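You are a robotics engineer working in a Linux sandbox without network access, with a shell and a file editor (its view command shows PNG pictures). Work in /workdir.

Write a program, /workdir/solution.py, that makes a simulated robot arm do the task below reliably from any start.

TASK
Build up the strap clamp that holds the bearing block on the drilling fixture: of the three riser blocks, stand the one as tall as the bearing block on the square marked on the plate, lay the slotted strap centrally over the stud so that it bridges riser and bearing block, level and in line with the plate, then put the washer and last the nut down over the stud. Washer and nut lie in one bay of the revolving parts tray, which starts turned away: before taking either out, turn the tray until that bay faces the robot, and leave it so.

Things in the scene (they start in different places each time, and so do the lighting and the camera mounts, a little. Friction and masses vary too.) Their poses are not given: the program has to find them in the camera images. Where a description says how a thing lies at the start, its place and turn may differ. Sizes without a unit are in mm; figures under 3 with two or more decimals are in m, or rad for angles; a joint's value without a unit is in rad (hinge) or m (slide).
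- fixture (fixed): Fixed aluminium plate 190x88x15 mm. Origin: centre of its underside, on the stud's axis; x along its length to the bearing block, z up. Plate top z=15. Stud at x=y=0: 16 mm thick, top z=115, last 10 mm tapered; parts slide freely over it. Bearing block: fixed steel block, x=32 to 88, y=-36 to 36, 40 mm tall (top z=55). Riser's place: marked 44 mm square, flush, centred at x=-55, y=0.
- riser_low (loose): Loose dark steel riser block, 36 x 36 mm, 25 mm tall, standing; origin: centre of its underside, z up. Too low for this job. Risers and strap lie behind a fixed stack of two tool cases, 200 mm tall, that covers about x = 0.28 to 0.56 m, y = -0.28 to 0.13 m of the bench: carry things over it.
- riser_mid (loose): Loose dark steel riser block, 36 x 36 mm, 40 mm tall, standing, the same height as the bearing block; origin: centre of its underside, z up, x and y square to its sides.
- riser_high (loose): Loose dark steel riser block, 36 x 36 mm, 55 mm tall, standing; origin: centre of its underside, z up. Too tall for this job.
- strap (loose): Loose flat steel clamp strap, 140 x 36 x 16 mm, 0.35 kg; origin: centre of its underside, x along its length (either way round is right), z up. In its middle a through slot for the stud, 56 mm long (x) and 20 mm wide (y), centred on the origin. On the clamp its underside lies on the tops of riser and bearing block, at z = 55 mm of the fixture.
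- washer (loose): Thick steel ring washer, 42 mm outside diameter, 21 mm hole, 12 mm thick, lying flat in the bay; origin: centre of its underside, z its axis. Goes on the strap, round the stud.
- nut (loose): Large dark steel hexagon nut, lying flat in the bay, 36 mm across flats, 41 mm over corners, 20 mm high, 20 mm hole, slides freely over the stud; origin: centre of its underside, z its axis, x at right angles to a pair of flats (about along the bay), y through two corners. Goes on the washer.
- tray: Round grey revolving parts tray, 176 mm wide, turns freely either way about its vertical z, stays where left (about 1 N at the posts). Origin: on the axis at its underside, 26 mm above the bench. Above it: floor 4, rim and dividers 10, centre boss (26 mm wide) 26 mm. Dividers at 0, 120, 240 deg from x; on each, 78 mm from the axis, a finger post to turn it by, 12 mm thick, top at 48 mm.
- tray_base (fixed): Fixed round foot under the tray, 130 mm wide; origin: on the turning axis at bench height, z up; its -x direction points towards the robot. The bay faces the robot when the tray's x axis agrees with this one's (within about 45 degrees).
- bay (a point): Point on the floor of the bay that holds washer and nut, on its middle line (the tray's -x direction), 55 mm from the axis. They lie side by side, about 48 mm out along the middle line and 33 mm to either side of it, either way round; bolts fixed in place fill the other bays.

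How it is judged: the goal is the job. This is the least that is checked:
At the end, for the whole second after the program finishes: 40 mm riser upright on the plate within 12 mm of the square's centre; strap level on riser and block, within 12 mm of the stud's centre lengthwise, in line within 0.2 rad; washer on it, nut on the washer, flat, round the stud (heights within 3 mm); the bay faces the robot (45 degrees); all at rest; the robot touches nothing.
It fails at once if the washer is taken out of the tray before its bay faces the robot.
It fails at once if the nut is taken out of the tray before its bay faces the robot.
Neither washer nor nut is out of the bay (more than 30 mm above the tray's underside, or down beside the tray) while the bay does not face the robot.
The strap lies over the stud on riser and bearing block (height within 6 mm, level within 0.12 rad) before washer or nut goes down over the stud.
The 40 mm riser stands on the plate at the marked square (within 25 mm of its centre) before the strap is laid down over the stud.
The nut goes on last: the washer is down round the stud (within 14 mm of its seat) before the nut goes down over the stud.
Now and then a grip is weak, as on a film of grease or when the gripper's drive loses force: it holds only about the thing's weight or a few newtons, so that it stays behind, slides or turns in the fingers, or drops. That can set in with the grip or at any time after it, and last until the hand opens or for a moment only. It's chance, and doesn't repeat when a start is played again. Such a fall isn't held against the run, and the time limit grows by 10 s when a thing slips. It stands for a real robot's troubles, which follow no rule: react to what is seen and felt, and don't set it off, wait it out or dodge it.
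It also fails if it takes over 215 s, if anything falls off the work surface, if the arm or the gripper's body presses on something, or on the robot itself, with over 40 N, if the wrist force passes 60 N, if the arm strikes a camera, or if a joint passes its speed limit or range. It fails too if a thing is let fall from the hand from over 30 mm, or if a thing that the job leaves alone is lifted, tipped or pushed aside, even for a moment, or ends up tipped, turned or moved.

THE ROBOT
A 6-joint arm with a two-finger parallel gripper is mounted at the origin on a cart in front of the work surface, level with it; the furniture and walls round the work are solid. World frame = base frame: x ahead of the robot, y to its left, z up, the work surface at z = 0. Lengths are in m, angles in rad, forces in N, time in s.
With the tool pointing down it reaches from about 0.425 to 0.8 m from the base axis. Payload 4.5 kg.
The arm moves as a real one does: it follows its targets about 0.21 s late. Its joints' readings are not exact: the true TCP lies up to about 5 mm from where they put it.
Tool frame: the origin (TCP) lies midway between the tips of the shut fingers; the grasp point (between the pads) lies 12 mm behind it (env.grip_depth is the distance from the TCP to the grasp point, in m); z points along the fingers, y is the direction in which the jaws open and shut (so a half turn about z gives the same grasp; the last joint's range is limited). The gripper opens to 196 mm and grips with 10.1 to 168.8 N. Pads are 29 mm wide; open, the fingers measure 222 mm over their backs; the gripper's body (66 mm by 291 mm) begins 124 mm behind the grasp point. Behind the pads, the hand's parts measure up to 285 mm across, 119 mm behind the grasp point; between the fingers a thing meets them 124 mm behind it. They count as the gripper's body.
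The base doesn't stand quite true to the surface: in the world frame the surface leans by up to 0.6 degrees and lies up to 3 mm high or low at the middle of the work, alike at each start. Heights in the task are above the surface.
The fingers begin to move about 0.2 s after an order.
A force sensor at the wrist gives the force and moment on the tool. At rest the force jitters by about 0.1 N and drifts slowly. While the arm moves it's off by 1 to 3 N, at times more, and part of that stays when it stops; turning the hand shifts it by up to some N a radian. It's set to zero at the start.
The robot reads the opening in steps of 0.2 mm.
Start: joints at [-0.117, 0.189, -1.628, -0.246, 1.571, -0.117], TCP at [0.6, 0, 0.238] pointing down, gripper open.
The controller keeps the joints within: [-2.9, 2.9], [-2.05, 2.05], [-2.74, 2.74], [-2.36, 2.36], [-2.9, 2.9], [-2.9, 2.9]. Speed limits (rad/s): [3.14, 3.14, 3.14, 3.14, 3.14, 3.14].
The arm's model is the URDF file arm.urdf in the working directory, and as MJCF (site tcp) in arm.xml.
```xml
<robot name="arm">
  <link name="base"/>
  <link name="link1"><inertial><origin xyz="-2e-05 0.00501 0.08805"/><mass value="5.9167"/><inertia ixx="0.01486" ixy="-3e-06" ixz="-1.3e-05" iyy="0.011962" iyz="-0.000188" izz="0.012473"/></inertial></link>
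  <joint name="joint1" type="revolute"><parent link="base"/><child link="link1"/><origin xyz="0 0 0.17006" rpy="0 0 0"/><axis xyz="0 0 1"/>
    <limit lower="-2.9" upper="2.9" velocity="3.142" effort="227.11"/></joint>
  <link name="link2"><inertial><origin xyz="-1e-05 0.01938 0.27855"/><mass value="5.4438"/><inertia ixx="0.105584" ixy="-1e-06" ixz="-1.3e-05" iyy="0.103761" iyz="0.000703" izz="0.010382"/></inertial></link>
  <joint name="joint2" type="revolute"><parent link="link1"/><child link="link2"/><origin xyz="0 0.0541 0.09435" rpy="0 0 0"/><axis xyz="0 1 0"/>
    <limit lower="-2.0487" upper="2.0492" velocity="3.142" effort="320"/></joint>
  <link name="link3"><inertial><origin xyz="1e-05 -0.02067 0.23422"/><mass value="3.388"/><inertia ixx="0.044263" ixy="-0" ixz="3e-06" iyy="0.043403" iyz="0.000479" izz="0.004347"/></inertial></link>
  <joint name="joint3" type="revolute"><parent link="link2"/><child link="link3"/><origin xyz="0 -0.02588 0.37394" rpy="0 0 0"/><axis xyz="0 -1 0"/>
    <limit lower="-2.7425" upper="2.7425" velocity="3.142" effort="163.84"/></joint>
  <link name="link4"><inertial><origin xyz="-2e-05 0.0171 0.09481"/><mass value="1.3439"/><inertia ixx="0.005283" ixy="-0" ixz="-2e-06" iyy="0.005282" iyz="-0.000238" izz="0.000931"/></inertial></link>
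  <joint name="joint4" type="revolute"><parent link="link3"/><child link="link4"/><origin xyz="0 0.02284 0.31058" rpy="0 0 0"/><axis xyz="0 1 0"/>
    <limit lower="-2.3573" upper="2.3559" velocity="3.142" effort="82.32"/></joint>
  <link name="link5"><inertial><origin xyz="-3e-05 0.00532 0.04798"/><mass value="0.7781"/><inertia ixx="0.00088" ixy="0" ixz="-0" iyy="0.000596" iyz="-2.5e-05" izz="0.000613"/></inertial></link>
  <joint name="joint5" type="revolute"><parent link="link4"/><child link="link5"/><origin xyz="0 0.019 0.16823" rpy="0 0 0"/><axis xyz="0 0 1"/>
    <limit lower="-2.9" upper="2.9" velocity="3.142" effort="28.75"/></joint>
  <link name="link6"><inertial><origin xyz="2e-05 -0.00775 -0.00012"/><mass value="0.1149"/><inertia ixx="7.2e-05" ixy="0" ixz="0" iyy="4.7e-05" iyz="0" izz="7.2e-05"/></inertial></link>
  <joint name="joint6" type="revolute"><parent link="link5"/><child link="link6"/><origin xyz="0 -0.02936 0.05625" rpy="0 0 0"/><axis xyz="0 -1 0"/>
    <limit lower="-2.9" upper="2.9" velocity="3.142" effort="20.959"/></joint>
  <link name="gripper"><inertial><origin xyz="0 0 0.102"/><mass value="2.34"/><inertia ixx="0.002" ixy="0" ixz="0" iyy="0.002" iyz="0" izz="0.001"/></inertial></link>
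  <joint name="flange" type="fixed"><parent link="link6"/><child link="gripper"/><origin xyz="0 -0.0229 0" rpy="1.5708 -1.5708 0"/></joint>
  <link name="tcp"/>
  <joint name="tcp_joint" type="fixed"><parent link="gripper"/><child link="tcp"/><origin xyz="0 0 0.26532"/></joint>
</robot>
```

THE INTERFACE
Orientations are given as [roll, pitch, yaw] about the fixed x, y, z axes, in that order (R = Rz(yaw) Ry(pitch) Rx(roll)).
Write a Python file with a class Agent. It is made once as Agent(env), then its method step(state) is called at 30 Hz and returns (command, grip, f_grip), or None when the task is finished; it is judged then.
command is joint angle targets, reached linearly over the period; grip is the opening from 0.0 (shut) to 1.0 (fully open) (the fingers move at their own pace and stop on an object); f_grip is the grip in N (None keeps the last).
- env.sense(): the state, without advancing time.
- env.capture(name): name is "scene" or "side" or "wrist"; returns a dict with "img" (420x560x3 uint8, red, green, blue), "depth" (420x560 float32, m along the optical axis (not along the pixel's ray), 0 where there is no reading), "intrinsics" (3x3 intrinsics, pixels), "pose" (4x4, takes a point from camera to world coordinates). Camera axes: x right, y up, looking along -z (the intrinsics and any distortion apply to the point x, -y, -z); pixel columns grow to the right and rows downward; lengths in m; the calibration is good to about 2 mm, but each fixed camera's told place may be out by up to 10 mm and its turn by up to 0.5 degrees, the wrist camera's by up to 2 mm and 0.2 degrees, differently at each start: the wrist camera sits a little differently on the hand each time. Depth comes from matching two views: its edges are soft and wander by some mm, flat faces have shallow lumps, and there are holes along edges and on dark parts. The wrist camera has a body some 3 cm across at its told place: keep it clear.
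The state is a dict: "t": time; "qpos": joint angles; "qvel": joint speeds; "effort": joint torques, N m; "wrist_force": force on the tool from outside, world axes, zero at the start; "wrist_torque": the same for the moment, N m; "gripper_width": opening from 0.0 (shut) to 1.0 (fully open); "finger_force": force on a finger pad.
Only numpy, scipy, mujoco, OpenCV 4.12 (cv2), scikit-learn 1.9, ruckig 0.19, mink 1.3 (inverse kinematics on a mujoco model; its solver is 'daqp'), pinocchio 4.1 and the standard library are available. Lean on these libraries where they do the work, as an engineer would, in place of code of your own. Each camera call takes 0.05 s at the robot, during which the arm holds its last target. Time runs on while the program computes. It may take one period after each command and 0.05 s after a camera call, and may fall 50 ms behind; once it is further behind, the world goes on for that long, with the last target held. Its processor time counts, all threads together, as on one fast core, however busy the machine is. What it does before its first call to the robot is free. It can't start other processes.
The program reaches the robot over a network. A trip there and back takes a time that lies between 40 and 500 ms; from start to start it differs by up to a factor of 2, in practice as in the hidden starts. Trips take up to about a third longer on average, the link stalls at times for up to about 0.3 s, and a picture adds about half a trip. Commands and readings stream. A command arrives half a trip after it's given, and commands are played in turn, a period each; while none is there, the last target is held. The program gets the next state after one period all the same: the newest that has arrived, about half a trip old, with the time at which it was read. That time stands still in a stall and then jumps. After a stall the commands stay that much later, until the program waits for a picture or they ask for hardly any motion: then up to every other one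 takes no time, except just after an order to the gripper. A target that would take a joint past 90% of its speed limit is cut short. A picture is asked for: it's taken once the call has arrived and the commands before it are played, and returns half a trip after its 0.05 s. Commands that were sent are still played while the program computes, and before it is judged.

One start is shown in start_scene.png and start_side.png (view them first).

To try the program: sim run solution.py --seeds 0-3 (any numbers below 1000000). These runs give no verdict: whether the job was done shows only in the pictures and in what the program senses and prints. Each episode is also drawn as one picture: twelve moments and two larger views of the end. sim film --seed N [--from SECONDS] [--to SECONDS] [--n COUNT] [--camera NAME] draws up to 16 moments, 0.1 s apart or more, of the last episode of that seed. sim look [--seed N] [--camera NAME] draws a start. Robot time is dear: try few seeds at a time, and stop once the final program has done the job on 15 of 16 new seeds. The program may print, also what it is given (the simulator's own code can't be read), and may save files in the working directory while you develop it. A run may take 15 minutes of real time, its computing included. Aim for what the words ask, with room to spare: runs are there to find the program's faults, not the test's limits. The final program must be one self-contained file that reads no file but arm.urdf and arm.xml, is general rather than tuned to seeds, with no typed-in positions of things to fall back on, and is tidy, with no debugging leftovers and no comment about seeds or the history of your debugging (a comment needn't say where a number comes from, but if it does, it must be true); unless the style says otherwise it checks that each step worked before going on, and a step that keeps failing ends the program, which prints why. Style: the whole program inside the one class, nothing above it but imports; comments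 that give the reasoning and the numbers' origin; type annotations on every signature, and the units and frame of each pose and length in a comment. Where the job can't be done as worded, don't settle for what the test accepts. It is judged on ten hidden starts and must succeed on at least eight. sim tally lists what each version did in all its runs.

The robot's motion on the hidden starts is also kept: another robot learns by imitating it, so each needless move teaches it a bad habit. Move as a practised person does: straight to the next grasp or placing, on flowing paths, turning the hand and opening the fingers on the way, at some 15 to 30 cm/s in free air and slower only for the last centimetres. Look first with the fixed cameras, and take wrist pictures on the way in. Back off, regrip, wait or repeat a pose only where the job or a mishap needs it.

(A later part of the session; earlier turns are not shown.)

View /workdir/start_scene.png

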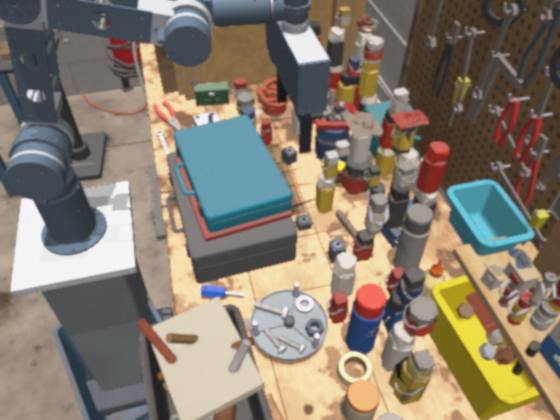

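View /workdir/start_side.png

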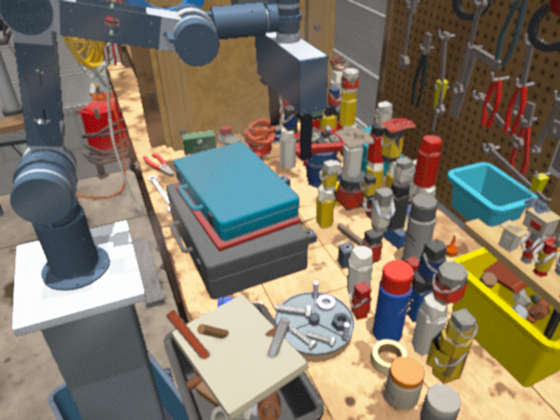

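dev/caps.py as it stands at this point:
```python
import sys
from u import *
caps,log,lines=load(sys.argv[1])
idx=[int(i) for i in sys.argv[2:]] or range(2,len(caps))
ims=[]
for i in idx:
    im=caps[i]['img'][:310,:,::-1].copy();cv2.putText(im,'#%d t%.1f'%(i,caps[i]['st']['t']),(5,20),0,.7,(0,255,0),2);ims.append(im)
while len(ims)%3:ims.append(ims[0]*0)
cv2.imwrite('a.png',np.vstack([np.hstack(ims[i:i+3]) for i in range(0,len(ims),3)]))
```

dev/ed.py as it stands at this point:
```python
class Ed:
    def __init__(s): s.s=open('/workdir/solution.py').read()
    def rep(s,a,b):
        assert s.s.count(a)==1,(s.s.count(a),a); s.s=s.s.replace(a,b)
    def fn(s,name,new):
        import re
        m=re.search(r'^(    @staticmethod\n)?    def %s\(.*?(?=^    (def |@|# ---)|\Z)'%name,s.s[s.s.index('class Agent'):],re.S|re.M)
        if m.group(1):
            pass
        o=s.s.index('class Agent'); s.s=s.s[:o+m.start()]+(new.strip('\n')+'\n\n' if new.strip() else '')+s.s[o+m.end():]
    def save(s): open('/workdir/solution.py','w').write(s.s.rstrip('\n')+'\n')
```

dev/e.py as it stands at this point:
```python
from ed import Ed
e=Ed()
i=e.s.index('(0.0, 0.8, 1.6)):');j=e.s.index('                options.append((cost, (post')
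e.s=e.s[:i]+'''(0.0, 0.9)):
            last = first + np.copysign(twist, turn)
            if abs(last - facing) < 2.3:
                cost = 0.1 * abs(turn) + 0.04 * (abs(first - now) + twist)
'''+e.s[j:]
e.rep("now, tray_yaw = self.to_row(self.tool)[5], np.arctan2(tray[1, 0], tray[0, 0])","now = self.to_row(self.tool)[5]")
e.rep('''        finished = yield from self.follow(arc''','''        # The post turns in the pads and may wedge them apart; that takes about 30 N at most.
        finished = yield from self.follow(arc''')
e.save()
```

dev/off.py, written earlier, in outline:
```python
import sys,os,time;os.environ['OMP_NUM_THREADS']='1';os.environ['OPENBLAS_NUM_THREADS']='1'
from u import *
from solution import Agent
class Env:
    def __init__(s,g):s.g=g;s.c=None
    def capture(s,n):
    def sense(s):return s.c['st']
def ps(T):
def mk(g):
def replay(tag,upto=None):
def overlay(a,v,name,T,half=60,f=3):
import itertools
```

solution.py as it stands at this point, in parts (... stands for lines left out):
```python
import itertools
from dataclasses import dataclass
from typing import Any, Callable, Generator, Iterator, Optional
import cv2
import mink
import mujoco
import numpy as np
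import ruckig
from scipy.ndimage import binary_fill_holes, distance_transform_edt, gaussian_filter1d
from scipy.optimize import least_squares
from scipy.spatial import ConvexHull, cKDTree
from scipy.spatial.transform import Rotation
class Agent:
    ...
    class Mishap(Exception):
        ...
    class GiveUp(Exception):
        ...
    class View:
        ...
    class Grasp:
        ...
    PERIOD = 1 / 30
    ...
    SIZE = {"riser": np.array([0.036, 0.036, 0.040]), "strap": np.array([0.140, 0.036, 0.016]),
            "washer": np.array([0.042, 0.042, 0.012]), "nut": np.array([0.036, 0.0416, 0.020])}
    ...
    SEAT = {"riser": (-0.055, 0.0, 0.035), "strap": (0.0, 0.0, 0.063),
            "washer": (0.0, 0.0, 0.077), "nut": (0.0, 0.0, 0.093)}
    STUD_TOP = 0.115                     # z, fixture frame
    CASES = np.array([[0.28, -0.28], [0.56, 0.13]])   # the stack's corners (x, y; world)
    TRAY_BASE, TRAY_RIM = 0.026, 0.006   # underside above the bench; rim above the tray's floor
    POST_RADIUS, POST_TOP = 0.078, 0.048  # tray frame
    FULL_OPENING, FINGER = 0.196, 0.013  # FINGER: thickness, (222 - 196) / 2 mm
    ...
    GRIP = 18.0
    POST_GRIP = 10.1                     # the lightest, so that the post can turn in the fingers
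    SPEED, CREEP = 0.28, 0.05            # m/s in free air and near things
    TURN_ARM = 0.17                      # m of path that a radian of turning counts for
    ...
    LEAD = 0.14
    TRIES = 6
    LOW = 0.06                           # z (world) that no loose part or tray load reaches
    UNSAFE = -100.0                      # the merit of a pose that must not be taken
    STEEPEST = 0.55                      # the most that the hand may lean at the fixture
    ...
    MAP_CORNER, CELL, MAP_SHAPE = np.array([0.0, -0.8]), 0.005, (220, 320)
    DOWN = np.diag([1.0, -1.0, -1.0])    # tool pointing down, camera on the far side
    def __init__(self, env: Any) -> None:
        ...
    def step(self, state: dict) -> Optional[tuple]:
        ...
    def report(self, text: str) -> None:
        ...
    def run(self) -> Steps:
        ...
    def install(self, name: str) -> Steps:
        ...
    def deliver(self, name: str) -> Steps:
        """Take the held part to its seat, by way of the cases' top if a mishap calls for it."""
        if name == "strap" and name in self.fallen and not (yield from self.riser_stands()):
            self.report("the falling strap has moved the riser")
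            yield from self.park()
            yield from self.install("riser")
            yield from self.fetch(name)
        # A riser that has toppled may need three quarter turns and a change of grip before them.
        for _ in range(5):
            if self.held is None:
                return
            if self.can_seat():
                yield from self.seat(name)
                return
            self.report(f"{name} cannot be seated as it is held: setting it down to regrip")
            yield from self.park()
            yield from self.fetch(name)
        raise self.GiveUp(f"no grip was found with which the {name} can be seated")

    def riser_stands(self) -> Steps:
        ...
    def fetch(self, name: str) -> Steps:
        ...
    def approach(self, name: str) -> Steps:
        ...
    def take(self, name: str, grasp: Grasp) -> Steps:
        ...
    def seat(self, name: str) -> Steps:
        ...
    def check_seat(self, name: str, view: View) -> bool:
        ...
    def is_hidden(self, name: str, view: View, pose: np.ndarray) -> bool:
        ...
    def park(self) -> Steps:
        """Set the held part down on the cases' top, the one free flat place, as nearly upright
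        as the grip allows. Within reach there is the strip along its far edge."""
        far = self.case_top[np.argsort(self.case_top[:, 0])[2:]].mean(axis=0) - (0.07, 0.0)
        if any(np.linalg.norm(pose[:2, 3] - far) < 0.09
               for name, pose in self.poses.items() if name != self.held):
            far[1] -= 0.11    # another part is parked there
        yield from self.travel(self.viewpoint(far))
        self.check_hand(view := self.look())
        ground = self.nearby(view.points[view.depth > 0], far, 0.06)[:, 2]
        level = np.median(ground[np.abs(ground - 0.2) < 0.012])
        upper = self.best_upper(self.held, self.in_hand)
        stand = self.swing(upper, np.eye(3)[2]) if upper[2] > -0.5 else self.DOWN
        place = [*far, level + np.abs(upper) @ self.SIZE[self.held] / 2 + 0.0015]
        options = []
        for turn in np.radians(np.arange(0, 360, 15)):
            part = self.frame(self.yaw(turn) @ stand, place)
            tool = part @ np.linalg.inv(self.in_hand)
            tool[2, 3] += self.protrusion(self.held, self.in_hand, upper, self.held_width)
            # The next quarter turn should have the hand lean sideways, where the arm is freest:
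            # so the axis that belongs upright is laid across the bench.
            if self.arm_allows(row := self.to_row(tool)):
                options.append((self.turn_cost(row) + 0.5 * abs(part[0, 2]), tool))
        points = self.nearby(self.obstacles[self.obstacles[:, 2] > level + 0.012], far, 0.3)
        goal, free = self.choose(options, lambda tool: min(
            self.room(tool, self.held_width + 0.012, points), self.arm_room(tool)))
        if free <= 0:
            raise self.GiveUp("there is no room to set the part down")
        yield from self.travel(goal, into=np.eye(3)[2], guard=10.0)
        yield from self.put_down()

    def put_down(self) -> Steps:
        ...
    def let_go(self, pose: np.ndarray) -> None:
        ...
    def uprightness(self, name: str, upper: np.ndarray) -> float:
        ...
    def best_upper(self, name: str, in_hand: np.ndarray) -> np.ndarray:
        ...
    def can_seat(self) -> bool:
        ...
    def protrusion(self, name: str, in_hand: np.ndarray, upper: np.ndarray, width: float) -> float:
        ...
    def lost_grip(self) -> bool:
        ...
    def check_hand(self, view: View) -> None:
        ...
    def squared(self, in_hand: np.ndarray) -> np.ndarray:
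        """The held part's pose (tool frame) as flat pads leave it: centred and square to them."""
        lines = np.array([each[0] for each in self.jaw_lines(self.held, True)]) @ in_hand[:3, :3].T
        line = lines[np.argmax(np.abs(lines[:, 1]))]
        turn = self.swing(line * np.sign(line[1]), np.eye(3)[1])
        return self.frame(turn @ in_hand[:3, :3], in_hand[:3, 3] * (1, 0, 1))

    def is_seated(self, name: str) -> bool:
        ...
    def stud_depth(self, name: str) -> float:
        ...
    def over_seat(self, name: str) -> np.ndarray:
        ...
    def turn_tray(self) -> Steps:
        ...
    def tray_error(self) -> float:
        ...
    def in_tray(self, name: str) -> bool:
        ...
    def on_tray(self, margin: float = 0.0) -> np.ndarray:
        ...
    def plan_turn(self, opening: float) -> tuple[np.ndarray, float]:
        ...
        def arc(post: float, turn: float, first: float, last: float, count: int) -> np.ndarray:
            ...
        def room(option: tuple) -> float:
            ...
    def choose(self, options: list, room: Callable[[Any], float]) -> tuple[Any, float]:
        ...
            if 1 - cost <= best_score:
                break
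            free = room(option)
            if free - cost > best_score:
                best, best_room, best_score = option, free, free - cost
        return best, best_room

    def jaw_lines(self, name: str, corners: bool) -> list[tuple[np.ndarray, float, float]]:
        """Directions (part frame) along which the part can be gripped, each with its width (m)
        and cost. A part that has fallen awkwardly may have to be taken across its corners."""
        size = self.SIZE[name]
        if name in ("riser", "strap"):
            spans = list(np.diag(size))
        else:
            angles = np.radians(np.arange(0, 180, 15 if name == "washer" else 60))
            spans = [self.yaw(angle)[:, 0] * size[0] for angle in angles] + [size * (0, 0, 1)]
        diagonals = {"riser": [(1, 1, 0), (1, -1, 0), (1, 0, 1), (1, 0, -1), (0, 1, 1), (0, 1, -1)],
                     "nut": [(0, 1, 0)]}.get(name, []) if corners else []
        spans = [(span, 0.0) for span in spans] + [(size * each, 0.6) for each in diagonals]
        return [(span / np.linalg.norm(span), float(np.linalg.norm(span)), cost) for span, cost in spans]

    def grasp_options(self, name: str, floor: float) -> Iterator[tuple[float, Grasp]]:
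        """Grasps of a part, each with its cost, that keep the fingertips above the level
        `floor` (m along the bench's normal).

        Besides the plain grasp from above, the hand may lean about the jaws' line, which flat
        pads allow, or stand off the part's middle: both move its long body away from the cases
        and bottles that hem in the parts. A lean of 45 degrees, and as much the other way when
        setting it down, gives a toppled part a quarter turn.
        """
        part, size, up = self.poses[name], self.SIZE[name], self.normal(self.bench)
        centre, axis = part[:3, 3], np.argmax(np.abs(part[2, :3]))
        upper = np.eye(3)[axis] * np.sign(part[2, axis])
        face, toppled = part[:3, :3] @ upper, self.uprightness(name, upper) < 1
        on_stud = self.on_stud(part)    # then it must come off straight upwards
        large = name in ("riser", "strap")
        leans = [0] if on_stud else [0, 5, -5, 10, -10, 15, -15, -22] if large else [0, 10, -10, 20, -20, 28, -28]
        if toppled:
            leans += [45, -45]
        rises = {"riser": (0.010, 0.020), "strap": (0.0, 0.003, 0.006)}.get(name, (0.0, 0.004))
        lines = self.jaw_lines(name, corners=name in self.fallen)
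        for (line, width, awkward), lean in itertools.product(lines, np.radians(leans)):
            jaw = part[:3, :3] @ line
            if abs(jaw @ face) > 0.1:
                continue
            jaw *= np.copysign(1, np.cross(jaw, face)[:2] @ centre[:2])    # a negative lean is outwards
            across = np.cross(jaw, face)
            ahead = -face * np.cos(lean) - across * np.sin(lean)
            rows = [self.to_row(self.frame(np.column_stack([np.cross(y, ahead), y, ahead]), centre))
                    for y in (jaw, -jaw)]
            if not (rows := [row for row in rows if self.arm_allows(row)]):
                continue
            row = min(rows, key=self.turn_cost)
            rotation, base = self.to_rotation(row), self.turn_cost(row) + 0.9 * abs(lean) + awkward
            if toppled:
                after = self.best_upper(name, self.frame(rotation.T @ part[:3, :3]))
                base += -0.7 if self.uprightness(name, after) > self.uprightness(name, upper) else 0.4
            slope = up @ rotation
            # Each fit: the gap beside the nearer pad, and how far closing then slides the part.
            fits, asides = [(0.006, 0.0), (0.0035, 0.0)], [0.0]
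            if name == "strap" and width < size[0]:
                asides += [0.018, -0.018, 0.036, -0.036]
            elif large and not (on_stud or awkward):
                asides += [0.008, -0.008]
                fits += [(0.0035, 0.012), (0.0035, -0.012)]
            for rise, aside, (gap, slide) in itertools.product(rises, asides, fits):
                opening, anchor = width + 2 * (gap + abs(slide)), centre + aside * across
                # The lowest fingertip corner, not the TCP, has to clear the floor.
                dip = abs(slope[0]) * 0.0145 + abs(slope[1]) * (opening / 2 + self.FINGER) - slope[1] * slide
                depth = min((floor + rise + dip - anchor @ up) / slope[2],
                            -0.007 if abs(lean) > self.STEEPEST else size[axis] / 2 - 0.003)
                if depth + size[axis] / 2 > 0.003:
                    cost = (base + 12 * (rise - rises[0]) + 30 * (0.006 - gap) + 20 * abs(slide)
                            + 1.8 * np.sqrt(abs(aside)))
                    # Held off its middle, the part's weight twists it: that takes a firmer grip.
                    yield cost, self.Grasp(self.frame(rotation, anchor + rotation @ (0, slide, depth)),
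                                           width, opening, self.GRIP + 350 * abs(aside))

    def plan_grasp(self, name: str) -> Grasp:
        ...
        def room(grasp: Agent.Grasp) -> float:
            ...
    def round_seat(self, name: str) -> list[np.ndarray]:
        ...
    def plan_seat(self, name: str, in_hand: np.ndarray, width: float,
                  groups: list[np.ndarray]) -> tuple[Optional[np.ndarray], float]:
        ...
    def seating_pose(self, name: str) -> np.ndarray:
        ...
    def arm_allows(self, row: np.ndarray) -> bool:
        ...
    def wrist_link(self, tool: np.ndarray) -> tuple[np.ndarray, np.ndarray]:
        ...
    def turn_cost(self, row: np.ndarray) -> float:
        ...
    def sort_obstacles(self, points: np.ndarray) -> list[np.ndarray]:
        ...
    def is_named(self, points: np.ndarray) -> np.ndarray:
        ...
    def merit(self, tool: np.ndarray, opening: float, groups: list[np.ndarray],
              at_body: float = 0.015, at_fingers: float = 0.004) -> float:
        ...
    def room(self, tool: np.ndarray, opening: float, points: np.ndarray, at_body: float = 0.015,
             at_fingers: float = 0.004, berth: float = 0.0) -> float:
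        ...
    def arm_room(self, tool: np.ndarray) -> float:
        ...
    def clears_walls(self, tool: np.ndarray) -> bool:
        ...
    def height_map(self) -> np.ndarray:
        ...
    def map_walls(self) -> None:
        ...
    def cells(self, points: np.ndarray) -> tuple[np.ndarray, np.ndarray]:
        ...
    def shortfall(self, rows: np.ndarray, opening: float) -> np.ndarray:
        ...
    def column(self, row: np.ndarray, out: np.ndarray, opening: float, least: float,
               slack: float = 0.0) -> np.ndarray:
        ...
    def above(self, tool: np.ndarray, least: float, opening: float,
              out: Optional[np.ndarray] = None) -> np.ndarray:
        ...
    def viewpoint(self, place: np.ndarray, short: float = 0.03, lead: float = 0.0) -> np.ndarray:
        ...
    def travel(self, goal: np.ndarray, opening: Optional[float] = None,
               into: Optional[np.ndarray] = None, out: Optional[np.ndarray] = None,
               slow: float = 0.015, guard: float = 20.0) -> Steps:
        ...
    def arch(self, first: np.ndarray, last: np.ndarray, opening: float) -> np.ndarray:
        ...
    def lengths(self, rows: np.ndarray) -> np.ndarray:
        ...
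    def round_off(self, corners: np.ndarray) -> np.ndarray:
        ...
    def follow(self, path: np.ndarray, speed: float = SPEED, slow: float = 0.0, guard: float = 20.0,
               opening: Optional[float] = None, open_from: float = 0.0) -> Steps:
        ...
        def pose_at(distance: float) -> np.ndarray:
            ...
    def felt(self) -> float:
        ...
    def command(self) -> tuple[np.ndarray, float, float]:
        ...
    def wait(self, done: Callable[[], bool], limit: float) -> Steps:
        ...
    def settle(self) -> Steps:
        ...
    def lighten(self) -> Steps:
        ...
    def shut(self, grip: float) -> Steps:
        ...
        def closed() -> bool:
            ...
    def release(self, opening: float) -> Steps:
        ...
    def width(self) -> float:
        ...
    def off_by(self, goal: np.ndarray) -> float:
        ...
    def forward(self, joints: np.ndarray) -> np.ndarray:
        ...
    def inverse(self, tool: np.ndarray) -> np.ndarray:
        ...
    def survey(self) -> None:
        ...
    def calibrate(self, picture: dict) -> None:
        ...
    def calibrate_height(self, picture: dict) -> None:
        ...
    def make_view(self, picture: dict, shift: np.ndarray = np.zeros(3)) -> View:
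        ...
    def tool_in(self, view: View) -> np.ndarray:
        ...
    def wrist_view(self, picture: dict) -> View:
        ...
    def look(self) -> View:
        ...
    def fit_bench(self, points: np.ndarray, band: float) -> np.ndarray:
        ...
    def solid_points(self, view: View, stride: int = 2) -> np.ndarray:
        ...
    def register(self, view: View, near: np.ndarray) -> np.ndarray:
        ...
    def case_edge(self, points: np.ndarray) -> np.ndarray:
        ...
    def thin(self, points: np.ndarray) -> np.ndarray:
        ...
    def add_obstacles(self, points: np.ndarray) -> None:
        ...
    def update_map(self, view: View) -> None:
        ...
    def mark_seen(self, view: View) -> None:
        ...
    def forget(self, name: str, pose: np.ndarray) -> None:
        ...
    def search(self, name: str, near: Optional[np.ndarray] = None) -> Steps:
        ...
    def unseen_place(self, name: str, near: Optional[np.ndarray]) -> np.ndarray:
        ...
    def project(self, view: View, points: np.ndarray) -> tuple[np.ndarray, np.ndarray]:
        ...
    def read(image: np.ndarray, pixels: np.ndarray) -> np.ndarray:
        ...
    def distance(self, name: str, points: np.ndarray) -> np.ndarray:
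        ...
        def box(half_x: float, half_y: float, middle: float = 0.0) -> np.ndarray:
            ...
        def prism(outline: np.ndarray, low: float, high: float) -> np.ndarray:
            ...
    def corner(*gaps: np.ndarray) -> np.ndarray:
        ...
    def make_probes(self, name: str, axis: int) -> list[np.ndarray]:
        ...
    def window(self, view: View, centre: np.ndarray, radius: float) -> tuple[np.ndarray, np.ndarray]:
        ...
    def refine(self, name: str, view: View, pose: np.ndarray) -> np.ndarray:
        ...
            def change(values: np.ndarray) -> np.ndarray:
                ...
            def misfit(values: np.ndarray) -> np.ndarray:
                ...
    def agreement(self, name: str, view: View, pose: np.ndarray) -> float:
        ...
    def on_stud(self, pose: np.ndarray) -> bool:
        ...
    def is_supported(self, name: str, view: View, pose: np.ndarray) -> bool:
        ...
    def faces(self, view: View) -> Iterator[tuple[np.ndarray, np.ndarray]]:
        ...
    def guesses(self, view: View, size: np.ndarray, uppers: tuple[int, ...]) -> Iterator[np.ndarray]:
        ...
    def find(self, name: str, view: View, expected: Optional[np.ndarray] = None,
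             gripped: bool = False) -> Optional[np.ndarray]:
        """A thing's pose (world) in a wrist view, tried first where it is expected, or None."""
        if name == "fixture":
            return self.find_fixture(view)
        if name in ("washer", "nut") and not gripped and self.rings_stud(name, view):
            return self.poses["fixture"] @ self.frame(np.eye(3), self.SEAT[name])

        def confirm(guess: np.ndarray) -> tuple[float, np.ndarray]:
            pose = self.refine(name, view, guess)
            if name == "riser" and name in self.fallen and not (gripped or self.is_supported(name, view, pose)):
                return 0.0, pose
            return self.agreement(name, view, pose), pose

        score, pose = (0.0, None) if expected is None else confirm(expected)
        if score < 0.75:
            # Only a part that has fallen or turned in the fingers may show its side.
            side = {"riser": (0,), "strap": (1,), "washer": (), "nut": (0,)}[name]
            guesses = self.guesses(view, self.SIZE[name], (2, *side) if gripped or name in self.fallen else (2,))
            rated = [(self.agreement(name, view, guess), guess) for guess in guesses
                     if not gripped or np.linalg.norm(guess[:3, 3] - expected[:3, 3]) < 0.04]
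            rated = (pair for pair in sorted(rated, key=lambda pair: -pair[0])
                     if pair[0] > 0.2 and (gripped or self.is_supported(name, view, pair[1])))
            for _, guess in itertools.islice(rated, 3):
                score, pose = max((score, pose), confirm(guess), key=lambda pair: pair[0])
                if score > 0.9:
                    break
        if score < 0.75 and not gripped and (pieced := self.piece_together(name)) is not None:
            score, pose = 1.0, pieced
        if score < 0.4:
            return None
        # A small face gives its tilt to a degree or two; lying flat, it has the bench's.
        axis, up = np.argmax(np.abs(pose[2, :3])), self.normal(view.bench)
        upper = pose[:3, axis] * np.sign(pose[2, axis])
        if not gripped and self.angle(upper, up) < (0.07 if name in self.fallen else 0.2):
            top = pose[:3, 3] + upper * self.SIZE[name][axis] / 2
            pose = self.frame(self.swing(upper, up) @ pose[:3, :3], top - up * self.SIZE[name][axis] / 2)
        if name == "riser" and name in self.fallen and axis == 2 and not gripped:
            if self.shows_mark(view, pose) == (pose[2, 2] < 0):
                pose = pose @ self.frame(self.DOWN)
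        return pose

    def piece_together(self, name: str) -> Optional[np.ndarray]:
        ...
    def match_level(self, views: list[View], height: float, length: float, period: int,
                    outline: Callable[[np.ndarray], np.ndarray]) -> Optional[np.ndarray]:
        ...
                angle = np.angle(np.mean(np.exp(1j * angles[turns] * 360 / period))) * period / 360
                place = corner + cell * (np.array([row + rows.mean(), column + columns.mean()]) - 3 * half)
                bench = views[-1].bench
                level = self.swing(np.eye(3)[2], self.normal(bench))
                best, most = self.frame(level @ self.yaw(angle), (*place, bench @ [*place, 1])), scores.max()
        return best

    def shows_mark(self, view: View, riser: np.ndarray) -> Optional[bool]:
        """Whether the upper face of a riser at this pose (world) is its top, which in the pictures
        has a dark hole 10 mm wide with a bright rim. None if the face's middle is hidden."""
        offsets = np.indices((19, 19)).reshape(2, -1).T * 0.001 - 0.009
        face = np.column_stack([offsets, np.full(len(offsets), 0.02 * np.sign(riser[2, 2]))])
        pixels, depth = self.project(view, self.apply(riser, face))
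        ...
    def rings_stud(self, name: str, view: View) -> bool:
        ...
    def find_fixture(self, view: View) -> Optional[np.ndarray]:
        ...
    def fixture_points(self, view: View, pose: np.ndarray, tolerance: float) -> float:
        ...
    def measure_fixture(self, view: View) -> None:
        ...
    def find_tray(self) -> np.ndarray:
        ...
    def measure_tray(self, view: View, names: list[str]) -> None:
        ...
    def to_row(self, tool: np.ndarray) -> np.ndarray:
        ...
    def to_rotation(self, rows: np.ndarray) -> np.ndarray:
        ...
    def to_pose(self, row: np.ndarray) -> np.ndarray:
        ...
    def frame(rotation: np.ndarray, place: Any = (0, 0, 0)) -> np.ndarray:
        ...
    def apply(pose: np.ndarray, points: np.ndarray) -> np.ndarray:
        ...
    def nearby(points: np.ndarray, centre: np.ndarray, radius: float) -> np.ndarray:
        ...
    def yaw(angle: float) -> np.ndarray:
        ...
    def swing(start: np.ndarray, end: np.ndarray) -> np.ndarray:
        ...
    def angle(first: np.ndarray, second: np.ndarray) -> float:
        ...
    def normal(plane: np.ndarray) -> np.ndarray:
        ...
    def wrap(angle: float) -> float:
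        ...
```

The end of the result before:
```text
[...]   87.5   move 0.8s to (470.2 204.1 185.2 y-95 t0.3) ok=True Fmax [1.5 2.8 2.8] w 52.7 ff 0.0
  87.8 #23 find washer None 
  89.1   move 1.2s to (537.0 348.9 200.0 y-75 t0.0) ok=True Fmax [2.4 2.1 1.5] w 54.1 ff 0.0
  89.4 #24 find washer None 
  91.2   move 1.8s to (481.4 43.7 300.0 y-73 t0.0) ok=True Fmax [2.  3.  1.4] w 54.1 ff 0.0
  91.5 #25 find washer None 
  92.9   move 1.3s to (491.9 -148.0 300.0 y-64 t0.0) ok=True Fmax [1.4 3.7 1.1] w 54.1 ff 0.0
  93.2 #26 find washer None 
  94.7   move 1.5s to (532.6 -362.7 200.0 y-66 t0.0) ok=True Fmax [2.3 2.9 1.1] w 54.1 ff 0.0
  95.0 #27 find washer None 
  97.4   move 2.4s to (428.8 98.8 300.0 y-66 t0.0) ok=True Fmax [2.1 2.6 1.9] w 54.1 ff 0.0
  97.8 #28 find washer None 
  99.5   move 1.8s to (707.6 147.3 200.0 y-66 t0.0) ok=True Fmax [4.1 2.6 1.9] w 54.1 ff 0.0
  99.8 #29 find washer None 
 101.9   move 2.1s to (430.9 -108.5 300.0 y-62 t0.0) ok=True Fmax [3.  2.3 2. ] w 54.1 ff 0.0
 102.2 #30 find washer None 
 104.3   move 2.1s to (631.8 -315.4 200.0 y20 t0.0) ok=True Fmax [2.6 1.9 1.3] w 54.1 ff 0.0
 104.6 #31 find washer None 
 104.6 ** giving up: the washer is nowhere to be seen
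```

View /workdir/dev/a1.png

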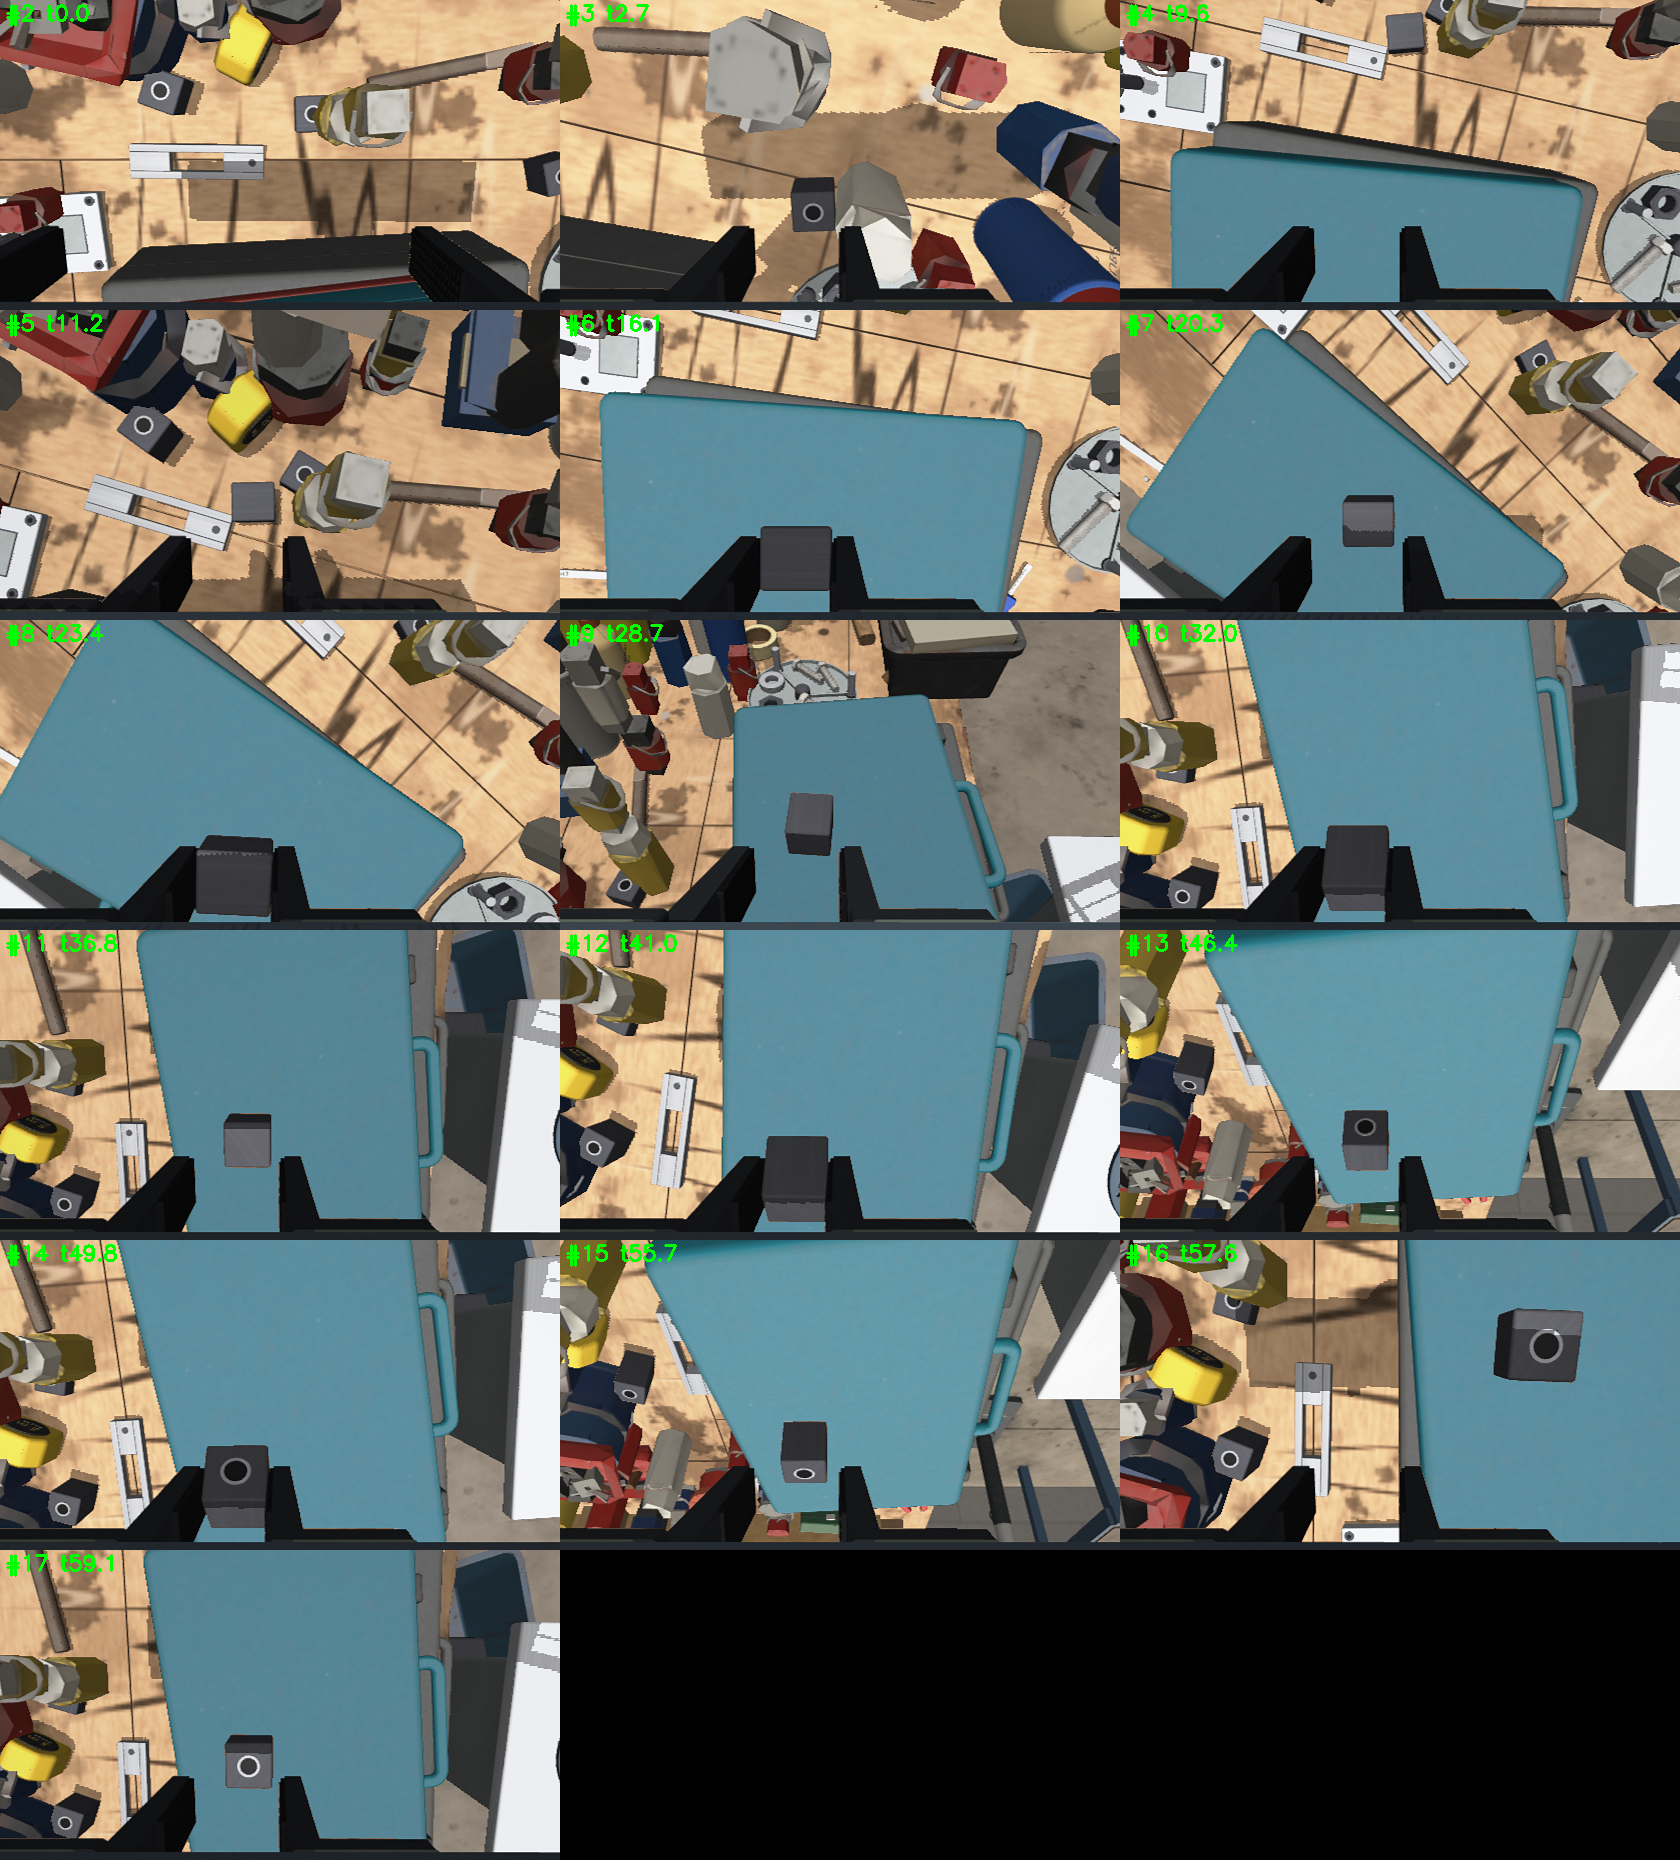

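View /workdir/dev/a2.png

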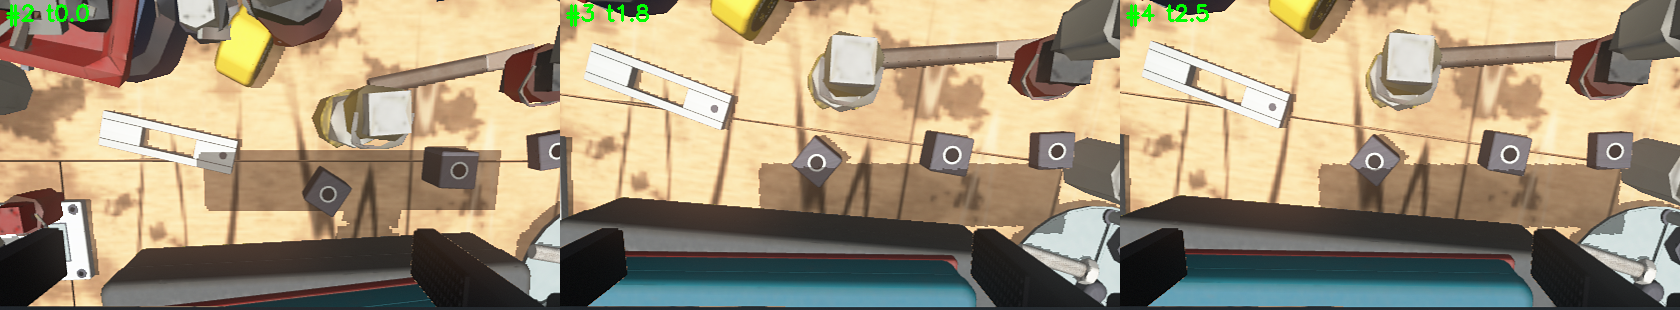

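```bash
cd /workdir/dev; python caps.py 3052 23 24 25 26 27 28 29 30 31; cd ..; sim film --seed 36 --from 85.8 --to 88.2 --n 12 --camera wrist
```

View /workdir/dev/a.png

```text
picture: /workdir/pics/part_0_36.png
```

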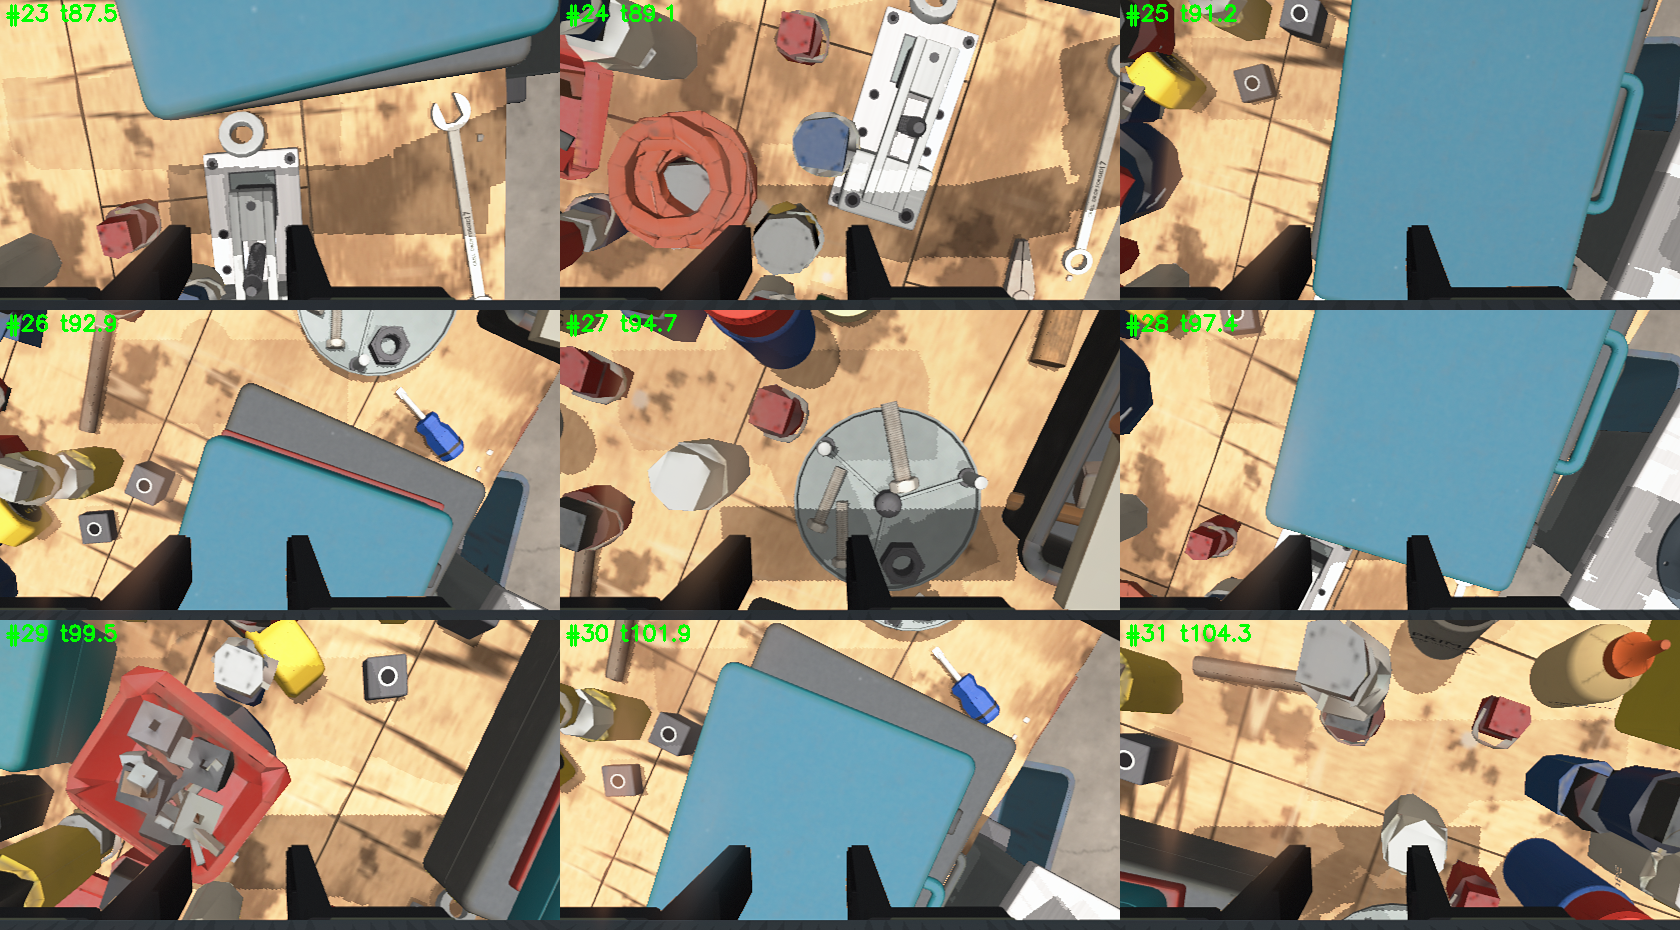

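```bash
cd /workdir/dev; cat > e.py <<'E'
from ed import Ed
e=Ed()
e.rep("lines = self.jaw_lines(name, corners=name in self.fallen)\n        for (line, width, awkward), lean in itertools.product(lines, np.radians(leans)):","for (line, width, awkward), lean in itertools.product(self.jaw_lines(name), np.radians(leans)):")
e.rep("def jaw_lines(self, name: str, corners: bool)","def jaw_lines(self, name: str)")
e.rep("self.jaw_lines(self.held, True)","self.jaw_lines(self.held)")
e.rep('''.get(name, []) if corners else []''','.get(name, [])')
e.rep("(size * each, 0.6)","(size * each, 1.0)")
e.rep('''and cost. A part that has fallen awkwardly may have to be taken across its corners."""''','''and cost. A part that stands askew by the cases may have to be taken across its corners;
        that is dear, as it will probably need a regrip."""''')
e.rep('''                base += -0.7 if self.uprightness(name, after) > self.uprightness(name, upper) else 0.4
''','''                if self.uprightness(name, after) <= self.uprightness(name, upper):
                    base += 3.0 if centre[2] > 0.2 else 1.1    # on the cases there is room to do better
''')
e.rep("-0.007 if abs(lean) > self.STEEPEST","0.005 if abs(lean) > self.STEEPEST")
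e.rep("0.5 * abs(part[0, 2])","2 * abs(part[0, 2])")
e.rep('''        # A riser that has toppled may need three quarter turns and a change of grip before them.
        for _ in range(5):''','''        # A riser that has toppled may need three quarter turns and changes of grip before them.
        for _ in range(7):''')
e.rep('''        if name == "riser" and name in self.fallen and axis == 2 and not gripped:
            if self.shows_mark(view, pose) == (pose[2, 2] < 0):
                pose = pose @ self.frame(self.DOWN)
        return pose
''','''        if name == "riser" and name in self.fallen and not gripped and self.is_reversed(view, pose):
            pose = pose @ self.frame(self.DOWN)
        return pose
''')
e.fn('shows_mark','''
    def is_reversed(self, view: View, riser: np.ndarray) -> bool:
        """Whether a view shows that a riser's pose (world) has its ends mixed up. In the pictures
        its top has a dark hole 10 mm wide with a bright rim, and its underside is plain."""
        sight = view.camera[:3, 3] - riser[:3, 3]
        facing = riser[:3, 2] @ sight / np.linalg.norm(sight)
        offsets = np.indices((19, 19)).reshape(2, -1).T * 0.001 - 0.009
        end = np.column_stack([offsets, np.full(len(offsets), np.copysign(0.02, facing))])
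        pixels, depth = self.project(view, self.apply(riser, end))
        if abs(facing) < 0.45 or np.mean(np.abs(self.read(view.depth, pixels) - depth) < 0.005) < 0.7:
            return False
        shades, radius = self.read(view.image[..., 1], pixels), np.hypot(*offsets.T)
        marked = np.percentile(shades[radius > 0.004], 85) > 1.8 * np.median(shades[radius < 0.003])
        return bool(marked != (facing > 0))
''')
e.save()
E
python e.py; cat > t21.py <<'E'
from off import *
for i,a,v,c in replay('3052'):
    if i==23:
        print(ps(a.poses['fixture']),ps(a.piece_together('washer')))
        for f,s in a.faces(v):print(ps(f),s)
        gs=list(a.guesses(v,a.SIZE['washer'],(2,)));print([(ps(g),round(a.agreement('washer',v,g),2)) for g in gs if a.agreement('washer',v,g)>.05])
        h=hcol(v.points[...,2],-.005,.025,v.depth>0);h2=h.copy();h2[v.steep]=255
        cv2.imwrite('dev/a.png',cv2.resize(np.hstack([h[80:200,180:320],h2[80:200,180:320]]),None,fx=5,fy=5,interpolation=0));break
for tag in('3055','3050','2649'):
  for i,a,v,c in replay(tag):
    if a.held or 'riser' not in a.fallen or 'riser' not in a.poses or i>17: continue
    p=a.find('riser',v,a.poses['riser'])
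    if p is None:print(tag,i,None);continue
    s=v.camera[:3,3]-p[:3,3];f=p[:3,2]@s/np.linalg.norm(s)
    off=np.indices((19, 19)).reshape(2, -1).T * 0.001 - 0.009;px,d=a.project(v,a.apply(p,np.c_[off,np.full(361,np.copysign(.02,f))]));sh=a.read(v.image[...,1],px);r=np.hypot(*off.T)
    print(tag,i,p[:3,2].round(1),'facing %.2f vis %.2f'%(f,np.mean(abs(a.read(v.depth,px)-d)<.005)),np.percentile(sh[r>.004],85),np.median(sh[r<.003]))
E
python t21.py
```

View /workdir/dev/a.png

```text
(474.7 264.1 1.2 yaw 88.2 tilt 0.2) None
(336.0 117.9 115.6 yaw 6.4 tilt 15.3) [0.1249 0.0139]
(-152.4 149.5 -725.6 yaw 85.6 tilt 6.8) [0.0507 0.0432]
(278.7 231.6 8.2 yaw 4.4 tilt 0.4) [0.0354 0.1929]
(444.2 150.3 -0.5 yaw 89.0 tilt 0.3) [0.0442 0.0462]
(477.1 150.6 20.8 yaw 41.9 tilt 26.0) [0.0388 0.0408]
(478.6 152.5 -0.1 yaw 84.0 tilt 2.1) [0.0143 0.0172]
(473.5 231.8 15.6 yaw 87.8 tilt 0.2) [0.1306 0.0882]
(472.3 236.9 71.4 yaw 86.5 tilt 0.3) [0.0869 0.0347]
(576.4 203.6 66.0 yaw 16.3 tilt 74.0) [0.0207 0.0115]
(565.1 214.5 62.9 yaw 89.1 tilt 3.8) [0.0246 0.0077]
(578.6 218.7 88.8 yaw 7.1 tilt 0.7) [0.0247 0.0271]
[('(477.2 153.3 15.4 yaw 41.9 tilt 26.0)', 0.95), ('(477.2 153.3 15.4 yaw 138.0 tilt 26.0)', 0.98)]
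3055 4 [-0.3  1.   0. ] facing 0.03 vis 0.35 206.0 150.0
3055 5 [-0.3  1.   0. ] facing -0.05 vis 0.34 68.0 68.0
3055 7 [-0.8  0.7  0. ] facing -0.07 vis 0.30 86.10000000000002 62.0
3055 9 [-0.1 -1.   0. ] facing -0.53 vis 1.00 38.0 38.0
3055 11 [-0.  0. -1.] facing -0.97 vis 1.00 106.0 104.0
3055 13 [ 0. -1. -0.] facing 0.83 vis 1.00 96.05000000000001 17.0
3055 15 None
3055 17 [ 0. -0.  1.] facing 0.97 vis 1.00 218.10000000000002 58.0
3050 4 [-0.  0. -1.] facing -0.91 vis 1.00 132.0 129.0
3050 5 [-0.  0. -1.] facing -0.89 vis 1.00 131.0 131.0
3050 7 [-0.  0. -1.] facing -0.85 vis 1.00 95.0 94.0
3050 9 [0. 1. 0.] facing 0.83 vis 0.99 124.05000000000001 21.0
3050 10 [-0.1 -1.  -0. ] facing -0.13 vis 0.46 110.20000000000005 102.0
3050 12 [-0.  0. -1.] facing -0.97 vis 1.00 100.0 97.0
3050 14 [-0. -1. -0.] facing 0.52 vis 0.96 60.0 9.0
3050 16 [ 0. -0.  1.] facing 0.97 vis 0.98 194.10000000000002 34.0
2649 4 [-0.  -0.4  0.9] facing 0.70 vis 0.63 99.0 97.0
2649 5 [-0.  -0.9 -0.4] facing -0.48 vis 1.00 48.05000000000001 47.0
2649 7 [-0. -1. -0.] facing 0.51 vis 1.00 85.05000000000001 11.0
2649 8 [-0. -1. -0.] facing -0.12 vis 0.54 42.0 34.0
2649 10 [ 0. -0.  1.] facing 0.97 vis 0.99 115.0 17.0
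```

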